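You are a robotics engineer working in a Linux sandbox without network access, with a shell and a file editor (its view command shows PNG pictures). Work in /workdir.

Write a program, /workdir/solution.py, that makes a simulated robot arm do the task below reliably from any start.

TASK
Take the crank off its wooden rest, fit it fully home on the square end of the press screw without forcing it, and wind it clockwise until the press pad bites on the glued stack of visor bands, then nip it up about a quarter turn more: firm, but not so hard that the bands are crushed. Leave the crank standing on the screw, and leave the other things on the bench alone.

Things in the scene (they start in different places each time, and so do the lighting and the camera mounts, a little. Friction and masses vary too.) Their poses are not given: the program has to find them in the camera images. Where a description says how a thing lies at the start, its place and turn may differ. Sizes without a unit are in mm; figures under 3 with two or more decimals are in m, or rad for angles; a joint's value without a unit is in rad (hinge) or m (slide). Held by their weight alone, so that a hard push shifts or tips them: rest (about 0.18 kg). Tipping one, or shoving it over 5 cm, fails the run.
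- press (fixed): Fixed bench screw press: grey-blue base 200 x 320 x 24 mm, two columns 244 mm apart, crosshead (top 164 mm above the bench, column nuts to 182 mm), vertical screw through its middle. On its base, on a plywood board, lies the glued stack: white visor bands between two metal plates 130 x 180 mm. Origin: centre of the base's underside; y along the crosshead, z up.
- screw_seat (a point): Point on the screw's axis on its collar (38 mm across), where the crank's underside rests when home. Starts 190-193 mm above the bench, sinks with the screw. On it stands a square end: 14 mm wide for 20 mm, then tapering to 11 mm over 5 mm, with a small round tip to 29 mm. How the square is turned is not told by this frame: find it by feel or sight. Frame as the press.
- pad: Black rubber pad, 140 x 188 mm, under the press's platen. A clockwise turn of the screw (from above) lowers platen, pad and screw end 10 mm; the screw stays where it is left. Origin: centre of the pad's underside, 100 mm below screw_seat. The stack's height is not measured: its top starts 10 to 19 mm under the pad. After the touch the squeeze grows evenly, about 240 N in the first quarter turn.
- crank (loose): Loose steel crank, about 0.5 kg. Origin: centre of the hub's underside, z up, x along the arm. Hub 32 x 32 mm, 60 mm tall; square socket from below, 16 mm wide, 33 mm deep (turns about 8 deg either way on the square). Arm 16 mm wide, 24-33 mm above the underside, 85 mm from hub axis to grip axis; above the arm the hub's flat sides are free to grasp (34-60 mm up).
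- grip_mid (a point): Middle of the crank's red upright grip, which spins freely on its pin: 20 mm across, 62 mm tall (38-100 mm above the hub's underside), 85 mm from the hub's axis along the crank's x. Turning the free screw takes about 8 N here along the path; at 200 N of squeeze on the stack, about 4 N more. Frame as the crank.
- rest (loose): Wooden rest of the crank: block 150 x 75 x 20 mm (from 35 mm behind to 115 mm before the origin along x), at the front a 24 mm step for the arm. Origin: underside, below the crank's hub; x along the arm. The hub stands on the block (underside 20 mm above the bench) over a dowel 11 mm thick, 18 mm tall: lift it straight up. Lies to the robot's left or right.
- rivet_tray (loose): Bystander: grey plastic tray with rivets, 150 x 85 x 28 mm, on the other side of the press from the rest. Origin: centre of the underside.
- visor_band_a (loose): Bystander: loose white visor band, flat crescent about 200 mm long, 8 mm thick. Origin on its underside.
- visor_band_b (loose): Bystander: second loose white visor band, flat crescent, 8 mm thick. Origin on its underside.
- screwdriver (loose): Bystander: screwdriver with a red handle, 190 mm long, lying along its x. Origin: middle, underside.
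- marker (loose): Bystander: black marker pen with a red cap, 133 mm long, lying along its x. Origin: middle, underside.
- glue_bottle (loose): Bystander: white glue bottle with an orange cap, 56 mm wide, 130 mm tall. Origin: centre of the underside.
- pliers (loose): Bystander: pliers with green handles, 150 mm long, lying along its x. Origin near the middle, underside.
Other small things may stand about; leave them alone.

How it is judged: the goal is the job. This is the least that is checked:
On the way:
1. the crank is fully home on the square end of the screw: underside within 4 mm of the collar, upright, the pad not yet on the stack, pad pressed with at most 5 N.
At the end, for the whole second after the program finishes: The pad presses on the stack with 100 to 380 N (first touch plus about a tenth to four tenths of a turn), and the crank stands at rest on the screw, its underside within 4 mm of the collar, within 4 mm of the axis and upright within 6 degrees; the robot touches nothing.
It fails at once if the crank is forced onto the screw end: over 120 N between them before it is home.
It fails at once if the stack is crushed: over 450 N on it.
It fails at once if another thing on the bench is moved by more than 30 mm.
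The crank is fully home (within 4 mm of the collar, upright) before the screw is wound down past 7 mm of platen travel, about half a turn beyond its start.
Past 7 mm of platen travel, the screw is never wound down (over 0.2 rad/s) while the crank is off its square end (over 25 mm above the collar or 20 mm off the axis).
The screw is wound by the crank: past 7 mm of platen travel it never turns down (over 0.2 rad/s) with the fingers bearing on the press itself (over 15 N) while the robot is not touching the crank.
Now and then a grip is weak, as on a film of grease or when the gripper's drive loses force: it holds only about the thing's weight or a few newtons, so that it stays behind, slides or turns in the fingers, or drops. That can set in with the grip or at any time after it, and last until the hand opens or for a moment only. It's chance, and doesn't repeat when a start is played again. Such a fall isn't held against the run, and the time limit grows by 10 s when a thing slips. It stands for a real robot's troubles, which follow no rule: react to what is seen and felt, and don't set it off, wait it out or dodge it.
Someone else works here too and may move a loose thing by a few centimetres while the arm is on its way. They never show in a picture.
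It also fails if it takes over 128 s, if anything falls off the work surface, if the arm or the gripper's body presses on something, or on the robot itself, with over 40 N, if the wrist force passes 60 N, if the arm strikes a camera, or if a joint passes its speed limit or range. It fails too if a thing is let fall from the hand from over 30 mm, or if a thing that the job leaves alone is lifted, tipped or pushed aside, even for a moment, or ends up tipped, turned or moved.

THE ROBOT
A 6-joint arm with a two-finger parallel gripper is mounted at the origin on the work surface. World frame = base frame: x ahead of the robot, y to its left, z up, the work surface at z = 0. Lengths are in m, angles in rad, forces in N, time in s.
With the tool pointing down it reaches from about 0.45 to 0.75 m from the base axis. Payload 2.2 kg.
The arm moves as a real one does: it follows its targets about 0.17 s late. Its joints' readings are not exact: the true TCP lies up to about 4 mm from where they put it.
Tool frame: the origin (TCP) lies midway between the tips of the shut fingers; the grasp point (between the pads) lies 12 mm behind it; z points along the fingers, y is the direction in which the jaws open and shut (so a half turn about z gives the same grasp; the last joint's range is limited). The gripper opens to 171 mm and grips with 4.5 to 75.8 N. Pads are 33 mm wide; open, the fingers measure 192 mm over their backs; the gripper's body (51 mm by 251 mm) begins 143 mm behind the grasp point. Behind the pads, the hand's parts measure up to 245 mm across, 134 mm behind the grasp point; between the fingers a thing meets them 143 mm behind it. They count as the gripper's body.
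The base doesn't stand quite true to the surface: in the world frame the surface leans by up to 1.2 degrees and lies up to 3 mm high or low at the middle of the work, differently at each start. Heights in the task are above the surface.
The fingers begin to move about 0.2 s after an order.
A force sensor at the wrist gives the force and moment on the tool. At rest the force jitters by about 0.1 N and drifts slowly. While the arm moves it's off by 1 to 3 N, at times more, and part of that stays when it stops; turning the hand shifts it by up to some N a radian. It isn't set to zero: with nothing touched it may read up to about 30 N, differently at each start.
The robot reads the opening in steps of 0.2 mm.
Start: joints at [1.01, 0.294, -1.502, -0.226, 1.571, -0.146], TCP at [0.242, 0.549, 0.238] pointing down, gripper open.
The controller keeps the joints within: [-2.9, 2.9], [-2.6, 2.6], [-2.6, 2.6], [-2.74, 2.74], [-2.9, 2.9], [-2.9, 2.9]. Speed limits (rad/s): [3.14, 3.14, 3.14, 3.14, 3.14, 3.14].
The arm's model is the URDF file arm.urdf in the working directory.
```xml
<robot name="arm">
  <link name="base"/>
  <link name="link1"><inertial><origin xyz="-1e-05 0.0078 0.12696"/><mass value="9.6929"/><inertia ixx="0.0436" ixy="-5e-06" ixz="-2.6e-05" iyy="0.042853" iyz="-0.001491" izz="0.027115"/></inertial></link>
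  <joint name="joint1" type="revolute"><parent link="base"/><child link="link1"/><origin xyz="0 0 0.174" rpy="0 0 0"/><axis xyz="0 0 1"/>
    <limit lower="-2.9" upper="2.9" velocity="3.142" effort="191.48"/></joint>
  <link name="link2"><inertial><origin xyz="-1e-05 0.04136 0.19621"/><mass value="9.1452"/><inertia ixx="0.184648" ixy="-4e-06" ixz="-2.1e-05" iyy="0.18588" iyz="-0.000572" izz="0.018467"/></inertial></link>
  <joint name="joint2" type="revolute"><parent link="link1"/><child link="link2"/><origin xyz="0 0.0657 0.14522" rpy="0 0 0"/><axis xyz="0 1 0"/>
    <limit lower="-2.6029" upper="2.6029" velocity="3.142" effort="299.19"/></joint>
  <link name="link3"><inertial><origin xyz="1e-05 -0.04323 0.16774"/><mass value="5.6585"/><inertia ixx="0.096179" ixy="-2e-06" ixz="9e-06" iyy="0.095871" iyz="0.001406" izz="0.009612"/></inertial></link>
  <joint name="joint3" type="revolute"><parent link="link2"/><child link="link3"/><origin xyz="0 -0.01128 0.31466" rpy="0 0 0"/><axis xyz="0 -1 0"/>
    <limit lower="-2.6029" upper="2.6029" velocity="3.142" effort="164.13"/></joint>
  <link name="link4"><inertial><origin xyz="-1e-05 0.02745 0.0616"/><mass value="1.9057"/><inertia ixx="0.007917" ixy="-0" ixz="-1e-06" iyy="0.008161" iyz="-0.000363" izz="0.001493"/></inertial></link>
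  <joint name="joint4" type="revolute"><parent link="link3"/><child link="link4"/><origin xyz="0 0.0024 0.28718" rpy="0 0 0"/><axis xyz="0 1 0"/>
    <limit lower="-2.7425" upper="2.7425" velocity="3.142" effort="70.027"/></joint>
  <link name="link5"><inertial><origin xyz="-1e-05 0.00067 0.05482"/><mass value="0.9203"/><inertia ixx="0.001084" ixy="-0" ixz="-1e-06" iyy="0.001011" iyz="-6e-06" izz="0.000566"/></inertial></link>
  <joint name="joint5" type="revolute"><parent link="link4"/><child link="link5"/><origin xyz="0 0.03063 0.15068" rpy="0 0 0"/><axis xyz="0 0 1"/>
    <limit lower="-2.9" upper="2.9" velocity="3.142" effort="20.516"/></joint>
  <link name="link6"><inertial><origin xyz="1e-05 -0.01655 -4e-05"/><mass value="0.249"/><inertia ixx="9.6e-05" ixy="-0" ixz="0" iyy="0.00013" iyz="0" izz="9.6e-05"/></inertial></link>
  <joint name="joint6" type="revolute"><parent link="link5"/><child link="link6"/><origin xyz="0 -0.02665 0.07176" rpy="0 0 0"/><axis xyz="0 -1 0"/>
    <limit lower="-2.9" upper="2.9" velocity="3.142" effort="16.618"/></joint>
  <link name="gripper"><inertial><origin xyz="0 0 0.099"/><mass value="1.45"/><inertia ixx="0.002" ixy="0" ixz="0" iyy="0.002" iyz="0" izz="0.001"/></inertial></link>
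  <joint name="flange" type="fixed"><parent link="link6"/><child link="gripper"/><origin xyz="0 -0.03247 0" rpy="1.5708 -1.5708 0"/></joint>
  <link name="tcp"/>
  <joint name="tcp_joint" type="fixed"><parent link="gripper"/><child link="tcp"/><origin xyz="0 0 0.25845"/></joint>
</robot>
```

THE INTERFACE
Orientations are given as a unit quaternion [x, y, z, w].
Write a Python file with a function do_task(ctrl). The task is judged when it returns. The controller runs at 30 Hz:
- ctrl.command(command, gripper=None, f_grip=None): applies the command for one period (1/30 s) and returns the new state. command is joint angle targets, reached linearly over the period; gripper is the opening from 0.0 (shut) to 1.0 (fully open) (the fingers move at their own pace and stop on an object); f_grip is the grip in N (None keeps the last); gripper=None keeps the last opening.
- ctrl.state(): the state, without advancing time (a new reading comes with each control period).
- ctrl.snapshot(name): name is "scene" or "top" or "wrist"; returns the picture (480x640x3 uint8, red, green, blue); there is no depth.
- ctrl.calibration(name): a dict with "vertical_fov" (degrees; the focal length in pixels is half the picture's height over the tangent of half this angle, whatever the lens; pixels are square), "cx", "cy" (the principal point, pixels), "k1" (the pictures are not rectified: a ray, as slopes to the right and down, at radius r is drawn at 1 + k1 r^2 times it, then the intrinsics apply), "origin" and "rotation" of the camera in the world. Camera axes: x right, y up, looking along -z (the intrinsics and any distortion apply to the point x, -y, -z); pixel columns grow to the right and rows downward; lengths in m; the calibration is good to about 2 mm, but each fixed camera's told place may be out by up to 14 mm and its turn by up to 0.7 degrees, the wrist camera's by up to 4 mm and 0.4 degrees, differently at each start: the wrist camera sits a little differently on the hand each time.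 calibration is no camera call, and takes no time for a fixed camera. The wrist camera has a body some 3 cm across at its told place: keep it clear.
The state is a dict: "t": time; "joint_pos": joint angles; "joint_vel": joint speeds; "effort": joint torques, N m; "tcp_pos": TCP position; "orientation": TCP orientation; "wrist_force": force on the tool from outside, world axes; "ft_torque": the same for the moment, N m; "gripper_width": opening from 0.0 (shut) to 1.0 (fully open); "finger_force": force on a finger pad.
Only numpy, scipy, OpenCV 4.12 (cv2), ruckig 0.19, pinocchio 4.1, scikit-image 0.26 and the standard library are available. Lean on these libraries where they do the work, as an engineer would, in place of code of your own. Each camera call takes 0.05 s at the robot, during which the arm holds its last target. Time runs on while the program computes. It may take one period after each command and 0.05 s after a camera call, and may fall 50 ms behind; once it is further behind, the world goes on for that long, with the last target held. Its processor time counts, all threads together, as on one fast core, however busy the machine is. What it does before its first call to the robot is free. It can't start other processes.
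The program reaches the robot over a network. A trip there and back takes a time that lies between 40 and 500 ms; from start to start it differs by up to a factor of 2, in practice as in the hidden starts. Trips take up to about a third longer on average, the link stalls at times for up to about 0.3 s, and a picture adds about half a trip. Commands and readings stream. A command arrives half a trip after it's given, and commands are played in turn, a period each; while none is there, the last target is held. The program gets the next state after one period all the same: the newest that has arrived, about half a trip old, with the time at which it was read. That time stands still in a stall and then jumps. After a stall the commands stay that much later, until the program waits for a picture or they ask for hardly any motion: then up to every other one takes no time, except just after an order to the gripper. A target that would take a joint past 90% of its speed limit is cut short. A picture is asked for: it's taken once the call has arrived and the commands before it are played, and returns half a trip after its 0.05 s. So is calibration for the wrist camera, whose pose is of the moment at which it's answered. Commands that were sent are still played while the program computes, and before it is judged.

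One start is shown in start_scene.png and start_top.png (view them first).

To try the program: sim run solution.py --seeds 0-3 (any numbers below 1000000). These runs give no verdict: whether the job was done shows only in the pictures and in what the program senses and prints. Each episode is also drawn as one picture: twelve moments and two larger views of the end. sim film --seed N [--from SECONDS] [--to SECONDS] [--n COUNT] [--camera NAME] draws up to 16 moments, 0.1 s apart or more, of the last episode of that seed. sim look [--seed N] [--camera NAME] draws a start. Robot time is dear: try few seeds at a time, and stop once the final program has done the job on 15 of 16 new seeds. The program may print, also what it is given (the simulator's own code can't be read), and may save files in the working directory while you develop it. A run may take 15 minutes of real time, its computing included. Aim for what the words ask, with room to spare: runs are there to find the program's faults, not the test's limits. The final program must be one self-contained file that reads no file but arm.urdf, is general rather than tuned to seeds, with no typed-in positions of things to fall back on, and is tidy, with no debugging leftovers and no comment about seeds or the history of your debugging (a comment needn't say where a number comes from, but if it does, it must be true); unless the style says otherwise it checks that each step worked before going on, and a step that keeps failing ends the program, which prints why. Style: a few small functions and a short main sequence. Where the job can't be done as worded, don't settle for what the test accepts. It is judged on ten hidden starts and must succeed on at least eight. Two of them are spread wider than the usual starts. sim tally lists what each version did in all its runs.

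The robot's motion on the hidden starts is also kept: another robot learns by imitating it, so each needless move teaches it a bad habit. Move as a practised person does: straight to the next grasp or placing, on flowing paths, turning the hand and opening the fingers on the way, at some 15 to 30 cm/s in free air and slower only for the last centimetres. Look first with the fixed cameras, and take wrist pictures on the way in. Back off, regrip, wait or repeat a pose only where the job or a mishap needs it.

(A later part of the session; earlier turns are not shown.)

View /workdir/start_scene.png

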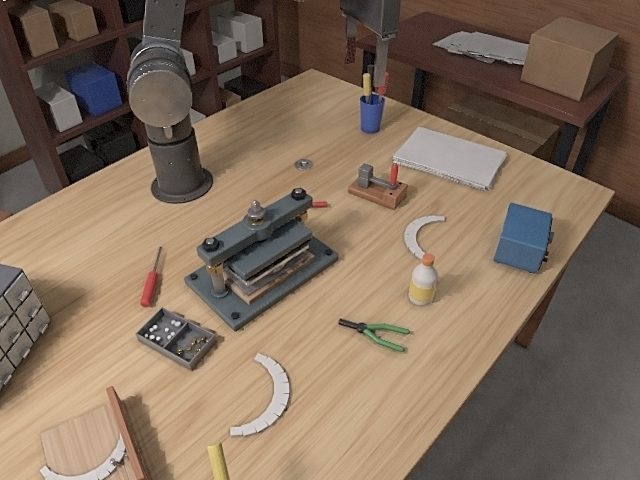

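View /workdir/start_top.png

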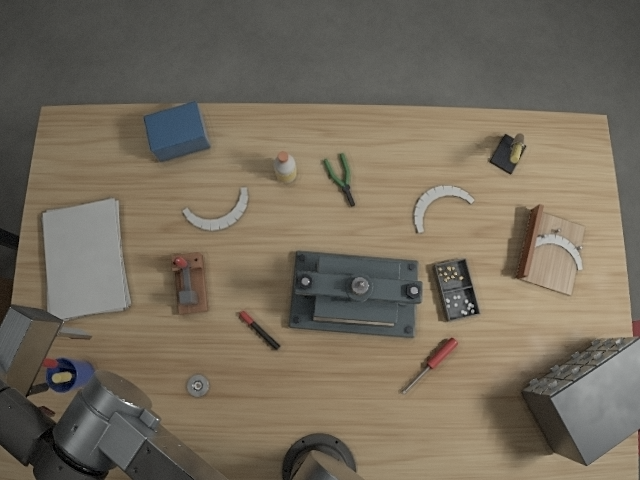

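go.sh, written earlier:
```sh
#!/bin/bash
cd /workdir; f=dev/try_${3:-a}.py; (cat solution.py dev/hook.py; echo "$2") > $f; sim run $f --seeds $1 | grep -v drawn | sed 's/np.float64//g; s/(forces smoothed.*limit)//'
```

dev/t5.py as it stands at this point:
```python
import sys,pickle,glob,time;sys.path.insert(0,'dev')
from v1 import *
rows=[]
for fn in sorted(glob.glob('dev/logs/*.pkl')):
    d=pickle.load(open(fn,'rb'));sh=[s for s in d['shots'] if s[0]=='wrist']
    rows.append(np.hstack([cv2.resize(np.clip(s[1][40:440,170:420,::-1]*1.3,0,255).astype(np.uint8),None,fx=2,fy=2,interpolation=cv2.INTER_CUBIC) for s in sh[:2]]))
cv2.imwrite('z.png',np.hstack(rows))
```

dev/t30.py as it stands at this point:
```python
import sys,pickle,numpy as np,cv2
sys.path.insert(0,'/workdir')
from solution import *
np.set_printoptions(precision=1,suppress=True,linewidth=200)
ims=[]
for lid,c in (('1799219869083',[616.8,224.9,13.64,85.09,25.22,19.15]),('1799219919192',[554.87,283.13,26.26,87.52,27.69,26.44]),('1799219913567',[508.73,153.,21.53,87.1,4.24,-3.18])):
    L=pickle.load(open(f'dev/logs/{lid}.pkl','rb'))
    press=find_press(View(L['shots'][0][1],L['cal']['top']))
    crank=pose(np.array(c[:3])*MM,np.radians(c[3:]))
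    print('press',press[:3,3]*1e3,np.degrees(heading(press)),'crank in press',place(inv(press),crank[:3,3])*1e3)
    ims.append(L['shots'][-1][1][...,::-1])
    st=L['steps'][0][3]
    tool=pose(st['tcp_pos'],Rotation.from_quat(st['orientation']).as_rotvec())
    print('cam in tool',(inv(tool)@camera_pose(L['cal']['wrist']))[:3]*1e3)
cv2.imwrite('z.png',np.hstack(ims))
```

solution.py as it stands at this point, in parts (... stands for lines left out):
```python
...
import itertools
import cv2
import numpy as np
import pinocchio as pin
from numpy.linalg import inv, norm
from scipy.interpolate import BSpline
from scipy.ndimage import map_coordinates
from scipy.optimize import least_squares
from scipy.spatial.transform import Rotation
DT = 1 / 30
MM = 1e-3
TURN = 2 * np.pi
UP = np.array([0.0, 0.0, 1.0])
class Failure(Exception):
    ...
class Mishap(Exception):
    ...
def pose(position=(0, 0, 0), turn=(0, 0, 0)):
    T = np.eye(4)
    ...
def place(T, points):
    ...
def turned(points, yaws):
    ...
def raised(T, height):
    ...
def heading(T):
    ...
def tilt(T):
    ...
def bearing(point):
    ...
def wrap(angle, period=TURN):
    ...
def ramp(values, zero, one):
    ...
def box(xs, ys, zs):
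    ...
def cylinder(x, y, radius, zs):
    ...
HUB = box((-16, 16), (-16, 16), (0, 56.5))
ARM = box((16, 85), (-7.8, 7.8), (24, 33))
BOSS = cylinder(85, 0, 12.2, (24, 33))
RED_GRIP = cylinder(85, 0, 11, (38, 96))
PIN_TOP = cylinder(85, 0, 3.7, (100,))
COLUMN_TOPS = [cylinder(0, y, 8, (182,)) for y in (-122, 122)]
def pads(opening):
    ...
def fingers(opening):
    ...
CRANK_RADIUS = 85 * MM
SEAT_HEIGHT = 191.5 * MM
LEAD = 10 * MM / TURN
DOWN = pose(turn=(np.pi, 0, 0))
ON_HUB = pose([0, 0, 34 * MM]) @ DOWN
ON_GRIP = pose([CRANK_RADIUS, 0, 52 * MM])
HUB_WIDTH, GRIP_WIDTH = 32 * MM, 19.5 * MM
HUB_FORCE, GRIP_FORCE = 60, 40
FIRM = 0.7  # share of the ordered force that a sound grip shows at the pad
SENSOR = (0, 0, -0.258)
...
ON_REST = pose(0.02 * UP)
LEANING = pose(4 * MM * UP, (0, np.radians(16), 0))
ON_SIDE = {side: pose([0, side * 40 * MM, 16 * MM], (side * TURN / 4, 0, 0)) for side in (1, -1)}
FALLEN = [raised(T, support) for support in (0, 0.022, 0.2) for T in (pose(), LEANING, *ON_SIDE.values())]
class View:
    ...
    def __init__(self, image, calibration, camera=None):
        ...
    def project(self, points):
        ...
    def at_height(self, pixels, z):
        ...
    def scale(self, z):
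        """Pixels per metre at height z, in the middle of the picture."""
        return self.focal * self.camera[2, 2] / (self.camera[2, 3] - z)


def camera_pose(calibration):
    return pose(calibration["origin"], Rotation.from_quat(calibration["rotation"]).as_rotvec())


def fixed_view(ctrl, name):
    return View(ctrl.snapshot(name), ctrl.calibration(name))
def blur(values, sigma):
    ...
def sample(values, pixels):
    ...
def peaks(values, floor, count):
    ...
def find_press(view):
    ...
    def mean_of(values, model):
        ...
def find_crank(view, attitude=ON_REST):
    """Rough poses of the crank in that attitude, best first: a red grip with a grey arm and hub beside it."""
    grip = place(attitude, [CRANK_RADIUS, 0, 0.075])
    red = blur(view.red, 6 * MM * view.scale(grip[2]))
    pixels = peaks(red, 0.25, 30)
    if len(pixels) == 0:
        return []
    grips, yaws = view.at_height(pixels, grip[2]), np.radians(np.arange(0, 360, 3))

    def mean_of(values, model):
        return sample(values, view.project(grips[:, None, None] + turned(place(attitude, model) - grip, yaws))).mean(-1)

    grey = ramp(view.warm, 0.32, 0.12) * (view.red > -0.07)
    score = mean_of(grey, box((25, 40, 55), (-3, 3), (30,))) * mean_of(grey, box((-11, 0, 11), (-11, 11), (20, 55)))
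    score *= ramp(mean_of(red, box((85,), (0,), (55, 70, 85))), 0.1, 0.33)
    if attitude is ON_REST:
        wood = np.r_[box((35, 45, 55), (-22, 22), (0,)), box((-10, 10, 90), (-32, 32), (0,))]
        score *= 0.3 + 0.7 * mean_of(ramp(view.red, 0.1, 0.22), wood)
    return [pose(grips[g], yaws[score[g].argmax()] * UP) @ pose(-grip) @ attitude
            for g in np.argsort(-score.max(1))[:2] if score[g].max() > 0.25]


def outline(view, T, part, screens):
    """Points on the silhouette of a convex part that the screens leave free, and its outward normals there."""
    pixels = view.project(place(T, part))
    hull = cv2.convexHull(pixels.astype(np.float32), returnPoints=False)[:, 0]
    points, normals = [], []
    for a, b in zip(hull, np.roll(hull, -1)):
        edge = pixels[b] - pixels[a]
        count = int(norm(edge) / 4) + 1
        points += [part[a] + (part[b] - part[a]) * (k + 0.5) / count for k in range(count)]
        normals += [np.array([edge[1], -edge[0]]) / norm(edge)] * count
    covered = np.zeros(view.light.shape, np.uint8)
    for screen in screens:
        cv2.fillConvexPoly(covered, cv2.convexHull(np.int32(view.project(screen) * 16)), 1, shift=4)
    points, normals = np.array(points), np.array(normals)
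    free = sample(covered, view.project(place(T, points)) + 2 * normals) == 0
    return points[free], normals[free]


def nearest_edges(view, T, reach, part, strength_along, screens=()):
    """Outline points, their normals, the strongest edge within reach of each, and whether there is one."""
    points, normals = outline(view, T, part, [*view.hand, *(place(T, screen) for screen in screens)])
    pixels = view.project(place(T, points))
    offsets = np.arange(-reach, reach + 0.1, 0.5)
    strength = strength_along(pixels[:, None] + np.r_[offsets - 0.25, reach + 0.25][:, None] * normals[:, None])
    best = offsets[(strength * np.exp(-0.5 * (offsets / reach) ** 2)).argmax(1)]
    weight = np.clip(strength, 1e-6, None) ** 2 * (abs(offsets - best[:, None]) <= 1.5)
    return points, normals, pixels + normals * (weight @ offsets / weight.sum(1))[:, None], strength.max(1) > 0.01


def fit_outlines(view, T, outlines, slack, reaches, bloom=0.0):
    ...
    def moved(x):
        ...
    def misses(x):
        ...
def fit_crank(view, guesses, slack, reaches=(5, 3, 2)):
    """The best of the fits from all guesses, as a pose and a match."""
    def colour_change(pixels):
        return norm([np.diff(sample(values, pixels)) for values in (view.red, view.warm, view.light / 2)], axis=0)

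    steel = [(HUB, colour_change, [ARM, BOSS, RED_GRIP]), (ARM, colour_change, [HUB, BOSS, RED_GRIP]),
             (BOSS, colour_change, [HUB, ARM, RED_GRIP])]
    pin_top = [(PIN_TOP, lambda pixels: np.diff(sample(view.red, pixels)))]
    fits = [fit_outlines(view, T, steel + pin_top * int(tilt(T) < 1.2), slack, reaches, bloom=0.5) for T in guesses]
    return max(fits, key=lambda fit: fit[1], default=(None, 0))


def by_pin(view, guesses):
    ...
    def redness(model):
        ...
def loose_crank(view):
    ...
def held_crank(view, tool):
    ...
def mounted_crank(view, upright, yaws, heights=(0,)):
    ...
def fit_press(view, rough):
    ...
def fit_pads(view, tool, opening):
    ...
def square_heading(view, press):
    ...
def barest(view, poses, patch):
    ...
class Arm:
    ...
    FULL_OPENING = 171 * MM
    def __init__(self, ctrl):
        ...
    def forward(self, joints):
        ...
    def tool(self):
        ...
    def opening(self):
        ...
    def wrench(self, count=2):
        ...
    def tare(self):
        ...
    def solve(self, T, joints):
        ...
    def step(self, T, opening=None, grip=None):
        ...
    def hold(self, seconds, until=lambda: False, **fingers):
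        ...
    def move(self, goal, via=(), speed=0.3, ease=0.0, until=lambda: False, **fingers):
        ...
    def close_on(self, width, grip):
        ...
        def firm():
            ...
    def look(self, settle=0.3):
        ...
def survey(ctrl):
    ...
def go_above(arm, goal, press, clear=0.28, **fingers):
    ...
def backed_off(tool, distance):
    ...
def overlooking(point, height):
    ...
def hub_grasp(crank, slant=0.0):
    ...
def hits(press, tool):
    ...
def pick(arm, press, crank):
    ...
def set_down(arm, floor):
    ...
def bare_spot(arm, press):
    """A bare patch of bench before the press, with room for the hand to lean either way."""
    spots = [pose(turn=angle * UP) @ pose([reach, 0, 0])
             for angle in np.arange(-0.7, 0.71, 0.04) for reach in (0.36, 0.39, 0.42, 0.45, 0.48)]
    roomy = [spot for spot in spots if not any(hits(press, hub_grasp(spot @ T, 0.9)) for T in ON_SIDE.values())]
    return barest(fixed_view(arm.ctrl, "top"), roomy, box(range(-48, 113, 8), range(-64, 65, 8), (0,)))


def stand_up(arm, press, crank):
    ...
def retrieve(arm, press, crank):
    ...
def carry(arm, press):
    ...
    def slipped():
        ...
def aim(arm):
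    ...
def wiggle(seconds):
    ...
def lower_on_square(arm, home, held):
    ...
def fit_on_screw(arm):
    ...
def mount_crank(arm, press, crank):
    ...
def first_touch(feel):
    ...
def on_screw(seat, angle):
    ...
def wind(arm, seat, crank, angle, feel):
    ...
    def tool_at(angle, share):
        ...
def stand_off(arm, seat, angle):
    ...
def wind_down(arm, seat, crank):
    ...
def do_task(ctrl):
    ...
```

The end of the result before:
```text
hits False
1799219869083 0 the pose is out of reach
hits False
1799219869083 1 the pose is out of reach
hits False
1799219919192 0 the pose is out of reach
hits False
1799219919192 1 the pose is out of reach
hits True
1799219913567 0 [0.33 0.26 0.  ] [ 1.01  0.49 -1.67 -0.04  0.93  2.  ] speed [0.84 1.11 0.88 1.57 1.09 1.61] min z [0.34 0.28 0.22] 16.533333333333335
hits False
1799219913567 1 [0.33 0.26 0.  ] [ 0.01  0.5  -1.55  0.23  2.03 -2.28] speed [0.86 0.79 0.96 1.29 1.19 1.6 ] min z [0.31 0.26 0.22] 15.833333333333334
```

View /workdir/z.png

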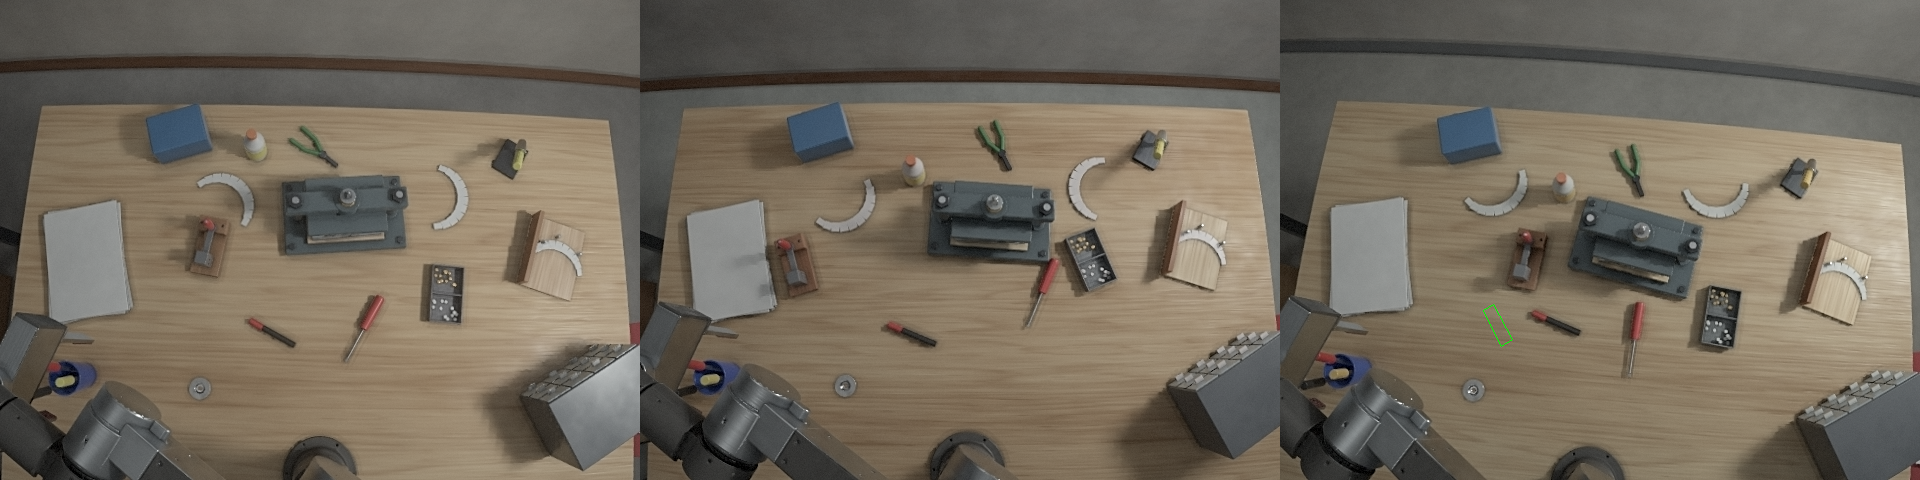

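```bash
cd /workdir && sed -i 's/for reach in (0.36, 0.39, 0.42, 0.45, 0.48)\]/for reach in (0.42, 0.45, 0.48, 0.51)]/' solution.py && python dev/t31.py && dev/go.sh 27 "
def FAULT(s):
    if 1.35<since('carry')<1.6: return {'g':0.23}
"
```

```text
hits False
1799219869083 0 [0.41 0.08 0.  ] [ 0.53  0.49 -1.67 -0.04  0.93  2.  ] speed [0.84 1.07 1.21 1.55 1.09 1.61] min z [0.34 0.28 0.22] 15.9
hits False
1799219869083 1 [0.41 0.08 0.  ] [-0.47  0.5  -1.55  0.23  2.03 -2.28] speed [0.86 0.94 1.34 1.37 1.19 1.88] min z [0.31 0.26 0.22] 16.2
hits False
1799219919192 0 [0.42 0.23 0.  ] [ 0.82  0.64 -1.44  0.03  0.91  1.96] speed [0.75 0.67 1.06 1.42 1.1  1.6 ] min z [0.34 0.28 0.22] 15.5
hits False
1799219919192 1 [0.42 0.23 0.  ] [-0.09  0.65 -1.31  0.29  2.07 -2.23] speed [0.75 0.72 0.97 1.28 1.19 1.55] min z [0.3  0.26 0.22] 15.966666666666667
hits True
1799219913567 0 [0.33 0.26 0.  ] [ 1.01  0.49 -1.67 -0.04  0.93  2.  ] speed [0.84 1.11 0.88 1.57 1.09 1.61] min z [0.34 0.28 0.22] 16.533333333333335
hits False
1799219913567 1 [0.33 0.26 0.  ] [ 0.01  0.5  -1.55  0.23  2.03 -2.28] speed [0.86 0.79 0.96 1.29 1.19 1.6 ] min z [0.31 0.26 0.22] 15.833333333333334
seed 27: ran (70.78 s, 4.1 s of it while the program computed)
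  peaks : {'wrist_N': 20.36, 'joint_speed': 0.51}
  printed:
     loose [468.9  432.1   23.08   0.     0.    17.49] [0.91]
    the crank slipped on the way to the press
     loose None [0.52]
     loose [558.57 275.9    9.15  83.91  26.6   29.06] [0.77]
     loose [557.89 283.    20.4   86.89  24.17  26.29] [0.92]
     loose [399.98 158.79   4.1   -3.71  15.81  25.43] [0.91]
     held [ 0.41 -0.6   1.39 -0.1  -0.5   0.18] [0.93]
     lowered True [ 0.04 -0.34  0.17 -0.   -0.    0.  ] at [626.68 -65.07] 4.9
     mounted [ 0.   -0.11 -0.19  0.04 -0.67 -0.15] [0.91]
     wound True 1.803 touch 1.568 F ((8.8), (14.2))
     mounted [-0.42 -0.53  0.66 -0.47 -0.45 10.08] [0.87]
    done: the stack is nipped and the crank stands on the screw
    dev/logs/1799220243479.pkl
1 run
```

```bash
cd /workdir && sim film --seed 27 --from 13 --to 50 --n 16; sim tally | tail -3
```

View /workdir/pics/part_0_27.png

```text
picture: /workdir/pics/part_1_27.png
version 20, dev/try_a.py: 2 runs, on seeds 27-28; peak wrist force 8 N, highest fall 150 mm, largest shift of a thing to be left alone 1 mm
version 21, dev/try_a.py: 1 runs, on seeds 27; peak wrist force 20 N, highest fall 137 mm, largest shift of a thing to be left alone 10 mm
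The program as it stands hasn't run.
```

```text
The path /workdir/pics/part_0_27.png does not exist. Please provide a valid path.
```

View /workdir/pics/part_1_27.png

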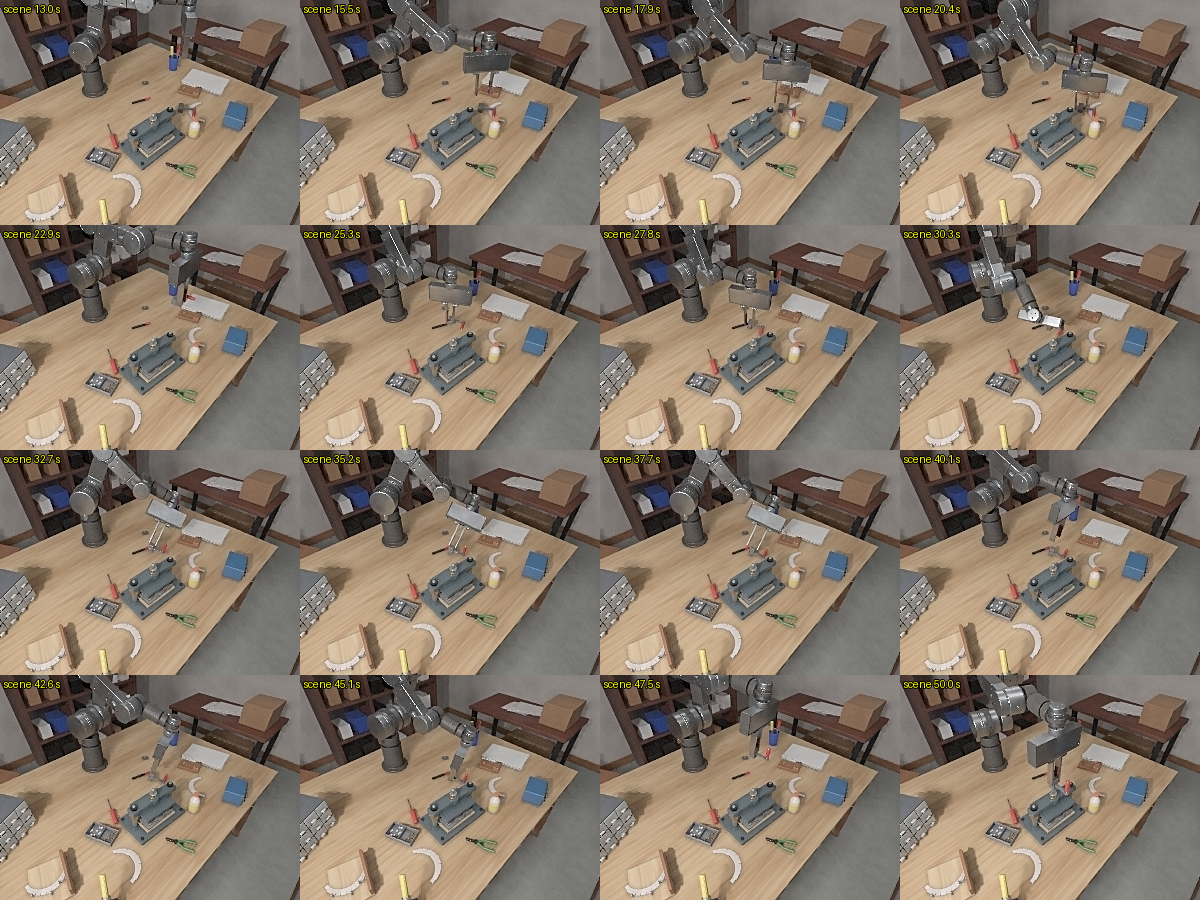

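```bash
cd /workdir && dev/go.sh 26 "
def FAULT(s):
    if 1.7<since('carry')<1.95: return {'g':0.23}
" a; dev/go.sh 29 "
_s=survey
def survey(c):
    p,k=_s(c); print(' survey',pr(k)); return p, pose([0.03,-0.03,0])@k@pose(turn=0.25*UP)
" b
```

```bash
cd /workdir && cat > dev/t32.py <<'E'
import sys,pickle,glob,numpy as np
sys.path.insert(0,'/workdir')
from solution import *
np.set_printoptions(precision=1,suppress=True,linewidth=200)
for f in sorted(glob.glob('dev/logs/*.pkl')):
    L=pickle.load(open(f,'rb'))
    try:
        w=[s for s in L['shots'] if s[0]=='wrist'][0]
        k=find_crank(View(L['shots'][0][1],L['cal']['top']))[0]
        T=lambda st: pose(st['tcp_pos'],Rotation.from_quat(st['orientation']).as_rotvec())
        m=inv(T(L['steps'][0][3]))@camera_pose(L['cal']['wrist'])
        c=loose_crank(View(w[1],L['cal']['wrist'],T(w[2])@m))
        print(f[-17:],k[:2,3]*1e3,(c[:2,3]-k[:2,3])*1e3,np.degrees(wrap(heading(c)-heading(k))).round(1))
    except Exception as e: print(f,repr(e))
E
python dev/t32.py
```

```text
seed 26: ran (18.4 s, 1.93 s of it while the program computed)
  peaks : {'wrist_N': 7.56, 'joint_speed': 0.33}
  printed:
     loose [527.32 305.66  14.47   0.    -0.   -10.97] [0.91]
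    the crank slipped on the way to the press
     loose [589.08 194.11  31.49  79.51  50.87  60.44] [0.76]
     loose [647.87 177.91  25.97 -74.68 -59.71  54.42] [0.85]
    stopped: the pose is out of reach
    dev/logs/1799220286680.pkl
1 run
seed 29: ran (29.47 s, 0.25 s of it while the program computed)
  peaks : {'wrist_N': 33.22, 'joint_speed': 0.38}
  printed:
     survey [ 402.03 -249.49   20.      0.     -0.    -24.  ]
     loose [ 401.94 -250.25   23.52    0.     -0.    -26.6 ] [0.91]
     held [ 0.04 -1.17  0.73 -1.14 -0.36  0.28] [0.9]
     lowered True [ 0.1   0.03  0.6   0.    0.   -0.  ] at [612.72 -27.59] 4.2
     mounted [-0.08  0.49  0.16 -0.87  0.9   1.74] [0.87]
     wound True 1.645 touch 1.39 F ((8.9), (12.9))
     mounted [ 0.16  0.41 -0.87  0.46  1.06  7.5 ] [0.86]
    done: the stack is nipped and the crank stands on the screw
    dev/logs/1799220325652.pkl
1 run
```

```text
1799217618376.pkl [547.3 231.2] [10.7 -5.1] 4.3
1799217618919.pkl [417.8 297.7] [1.4 6.5] 1.3
1799217669721.pkl [411.5 362.7] [ 2.8 -6.2] 4.5
1799217794566.pkl [417.8 297.7] [1.4 6.5] 1.3
1799217798661.pkl [411.5 362.7] [ 2.8 -6.2] 4.5
1799217799292.pkl [547.3 231.2] [10.7 -5.1] 4.3
1799217942991.pkl [397.9 408.5] [-0.9 -1.3] 3.8
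1799217949192.pkl [ 563.5 -352.4] [-10.    4.5] -8.5
1799218449413.pkl [385.5 328.6] [-4.4  2.9] 1.6
1799218449611.pkl [ 563.5 -352.4] [-10.    4.2] -8.5
1799218451018.pkl [397.9 408.5] [-0.4 -1. ] 3.8
1799218453184.pkl [ 479. -325.] [-12.9  -4.5] -5.1
1799218713537.pkl [397.9 408.5] [-0.4 -1. ] 3.8
1799218713629.pkl [ 563.5 -352.4] [-10.    4.2] -8.5
1799218716094.pkl [385.5 328.6] [-4.4  2.9] 1.6
1799218718373.pkl [ 479. -325.] [-12.9  -4.5] -5.1
1799218816214.pkl [495.6 211.6] [ -0.7 -12.4] 1.8
1799218819811.pkl [ 442.6 -375.6] [1. 4.] -4.9
1799218822073.pkl [ 398.9 -407.9] [10.4  1.8] -6.5
1799218823389.pkl [483.3 338.3] [-19.1 -20.6] 4.7
1799218843187.pkl [544.7 266.9] [  6.2 -17.6] 0.7
1799218848293.pkl [509.  371.7] [ 0.2 -6.6] 2.2
1799218851409.pkl [ 519.5 -373. ] [ 5.1 18.5] -6.5
1799218853465.pkl [483.  314.2] [ 13.7 -21.1] 5.7
1799219263802.pkl [461.5 351.3] [-1.2 -9. ] 2.8
1799219268529.pkl [589.1 248.2] [-21.6 -18.2] 4.0
1799219284576.pkl [500.7 231.6] [5.6 7.1] -1.0
1799219314993.pkl [ 354.7 -345.2] [-14.3  -9.1] -6.1
1799219607407.pkl [ 354.7 -345.2] [-14.3  -9.1] -6.1
1799219642297.pkl [500.7 231.6] [5.7 7.1] -1.1
1799219677141.pkl [ 479.7 -331.3] [3.2 7.2] -3.0
1799219710577.pkl [512.4 281.4] [-4.8  2.1] 4.8
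1799219794906.pkl [544.9 267.2] [ 13.3 -21.2] 5.0
1799219843266.pkl [470.7 365.1] [15.7  4.6] 2.6
1799219869083.pkl [512.4 314.1] [11.4 -6.6] 3.9
1799219913567.pkl [495.9 228.5] [ 10.8 -18. ] 1.8
1799219919192.pkl [472.4 426.6] [-2.3  2.3] -0.5
1799220243479.pkl [472.4 426.6] [-2.6  2.2] -0.5
1799220286680.pkl [512.4 314.1] [11.4 -6.6] 3.9
1799220325652.pkl [ 402.  -249.5] [-3.3 -0.8] -2.5
```

```bash
cd /workdir && python - <<'E'
import pickle,numpy as np,cv2
L=pickle.load(open('dev/logs/1799220286680.pkl','rb'))
cv2.imwrite('z.png',np.hstack([s[1][...,::-1] for s in L['shots'][-2:]]))
E
```

View /workdir/z.png

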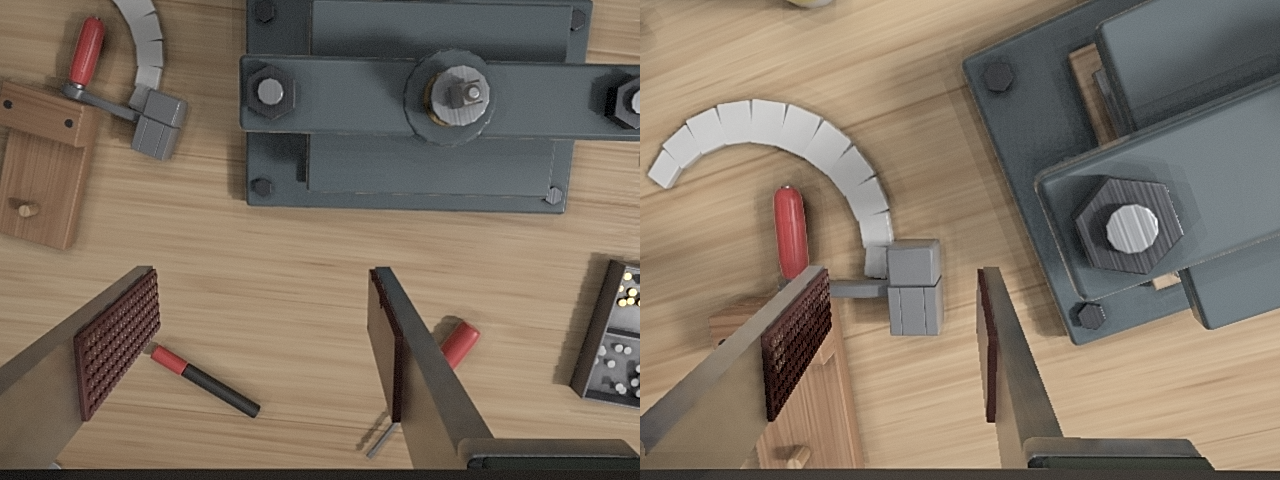

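```bash
cd /workdir && python - <<'E'
s=open('solution.py').read()
def rep(a,b):
    global s
    assert s.count(a)==1,(s.count(a),a)
    s=s.replace(a,b)
rep('''        return self.focal * self.camera[2, 2] / (self.camera[2, 3] - z)
''','''        return self.focal * self.camera[2, 2] / (self.camera[2, 3] - z)

    def uncovered(self, screens=()):
        """Mask of the pixels that the fingers and the convex screens leave free."""
        free = np.ones(self.light.shape, np.uint8)
        for screen in (*self.hand, *screens):
            cv2.fillConvexPoly(free, cv2.convexHull(np.int32(self.project(screen) * 16)), 0, shift=4)
        return free
''')
rep('''    covered = np.zeros(view.light.shape, np.uint8)
    for screen in screens:
        cv2.fillConvexPoly(covered, cv2.convexHull(np.int32(view.project(screen) * 16)), 1, shift=4)
    points, normals = np.array(points), np.array(normals)
    free = sample(covered, view.project(place(T, points)) + 2 * normals) == 0
''','''    points, normals = np.array(points), np.array(normals)
    mask = view.uncovered([place(T, screen) for screen in screens])
    free = sample(mask, view.project(place(T, points)) + 2 * normals) == 1
''')
rep('''outline(view, T, part, [*view.hand, *(place(T, screen) for screen in screens)])''','''outline(view, T, part, screens)''')
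rep('''    red = blur(view.red, 6''','''    red = blur(view.red * view.uncovered(), 6''')
rep('''    pin_top = [(PIN_TOP, lambda pixels: np.diff(sample(view.red, pixels)))]
    fits = [fit_outlines(view, T, steel + pin_top * int(tilt(T) < 1.2), slack, reaches, bloom=0.5) for T in guesses]
''','''    pin_top = (PIN_TOP, lambda pixels: np.diff(sample(view.red, pixels)))
    red_grip = (RED_GRIP, lambda pixels: -np.diff(sample(view.red, pixels)), [BOSS])
    fits = [fit_outlines(view, T, [*steel, pin_top if tilt(T) < 1.2 else red_grip], slack, reaches, bloom=0.5)
            for T in guesses]
''')
open('solution.py','w').write(s)
E
cat > dev/t33.py <<'E'
import sys,pickle,glob,numpy as np,cv2
sys.path.insert(0,'/workdir')
from solution import *
import solution as S
np.set_printoptions(precision=1,suppress=True,linewidth=200)
fc=S.fit_crank
def f(*a):
    r=fc(*a); f.q=r[1]; return r
S.fit_crank=f
T=lambda st: pose(st['tcp_pos'],Rotation.from_quat(st['orientation']).as_rotvec())
ims=[]
for lid,idx in (('1799219869083',[2]),('1799219919192',[1,2]),('1799219913567',[1]),('1799220243479',[2,3,4]),('1799220286680',[1,2])):
    L=pickle.load(open(f'dev/logs/{lid}.pkl','rb'))
    W=[s for s in L['shots'] if s[0]=='wrist']
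    m=inv(T(L['steps'][0][3]))@camera_pose(L['cal']['wrist'])
    for i in idx:
        w=W[i]; v=View(w[1],L['cal']['wrist'],T(w[2])@m); v.hand=[place(T(w[2]),x) for x in fingers(w[2]['gripper_width']*.171)]
        c=loose_crank(v); im=w[1][...,::-1].copy()
        print(lid,i,None if c is None else np.r_[c[:3,3]*1e3,np.degrees(pin.log3(c[:3,:3]))],round(f.q,2))
        if c is not None:
            for p in (HUB,ARM,BOSS,RED_GRIP): cv2.polylines(im,[cv2.convexHull(np.int32(v.project(place(c,p))))],1,(0,255,0))
        ims.append(im)
cv2.imwrite('z.png',np.vstack([np.hstack(ims[i:i+3]) for i in (0,3,6)]))
E
python dev/t33.py
```

View /workdir/z.png

```text
1799219869083 2 [609.2 230.2   7.6  88.2  27.4  28.6] 0.84
1799219919192 1 None 0.54
1799219919192 2 [557.5 280.3  25.1  86.9  26.9  24.2] 0.83
1799219913567 1 [510.7 154.6  18.2  86.3   0.8  -1.5] 0.82
1799220243479 2 [560.7 275.9  13.3  84.9  26.3  27. ] 0.81
1799220243479 3 [554.9 281.9  18.5  88.6  24.6  25.3] 0.85
1799220243479 4 [400.8 155.4   2.9  -3.8  15.7  25.5] 0.91
1799220286680 1 [582.6 198.1  22.4  75.8  54.2  54.9] 0.73
1799220286680 2 [585.  201.3   7.   76.   57.   57. ] 0.82
```

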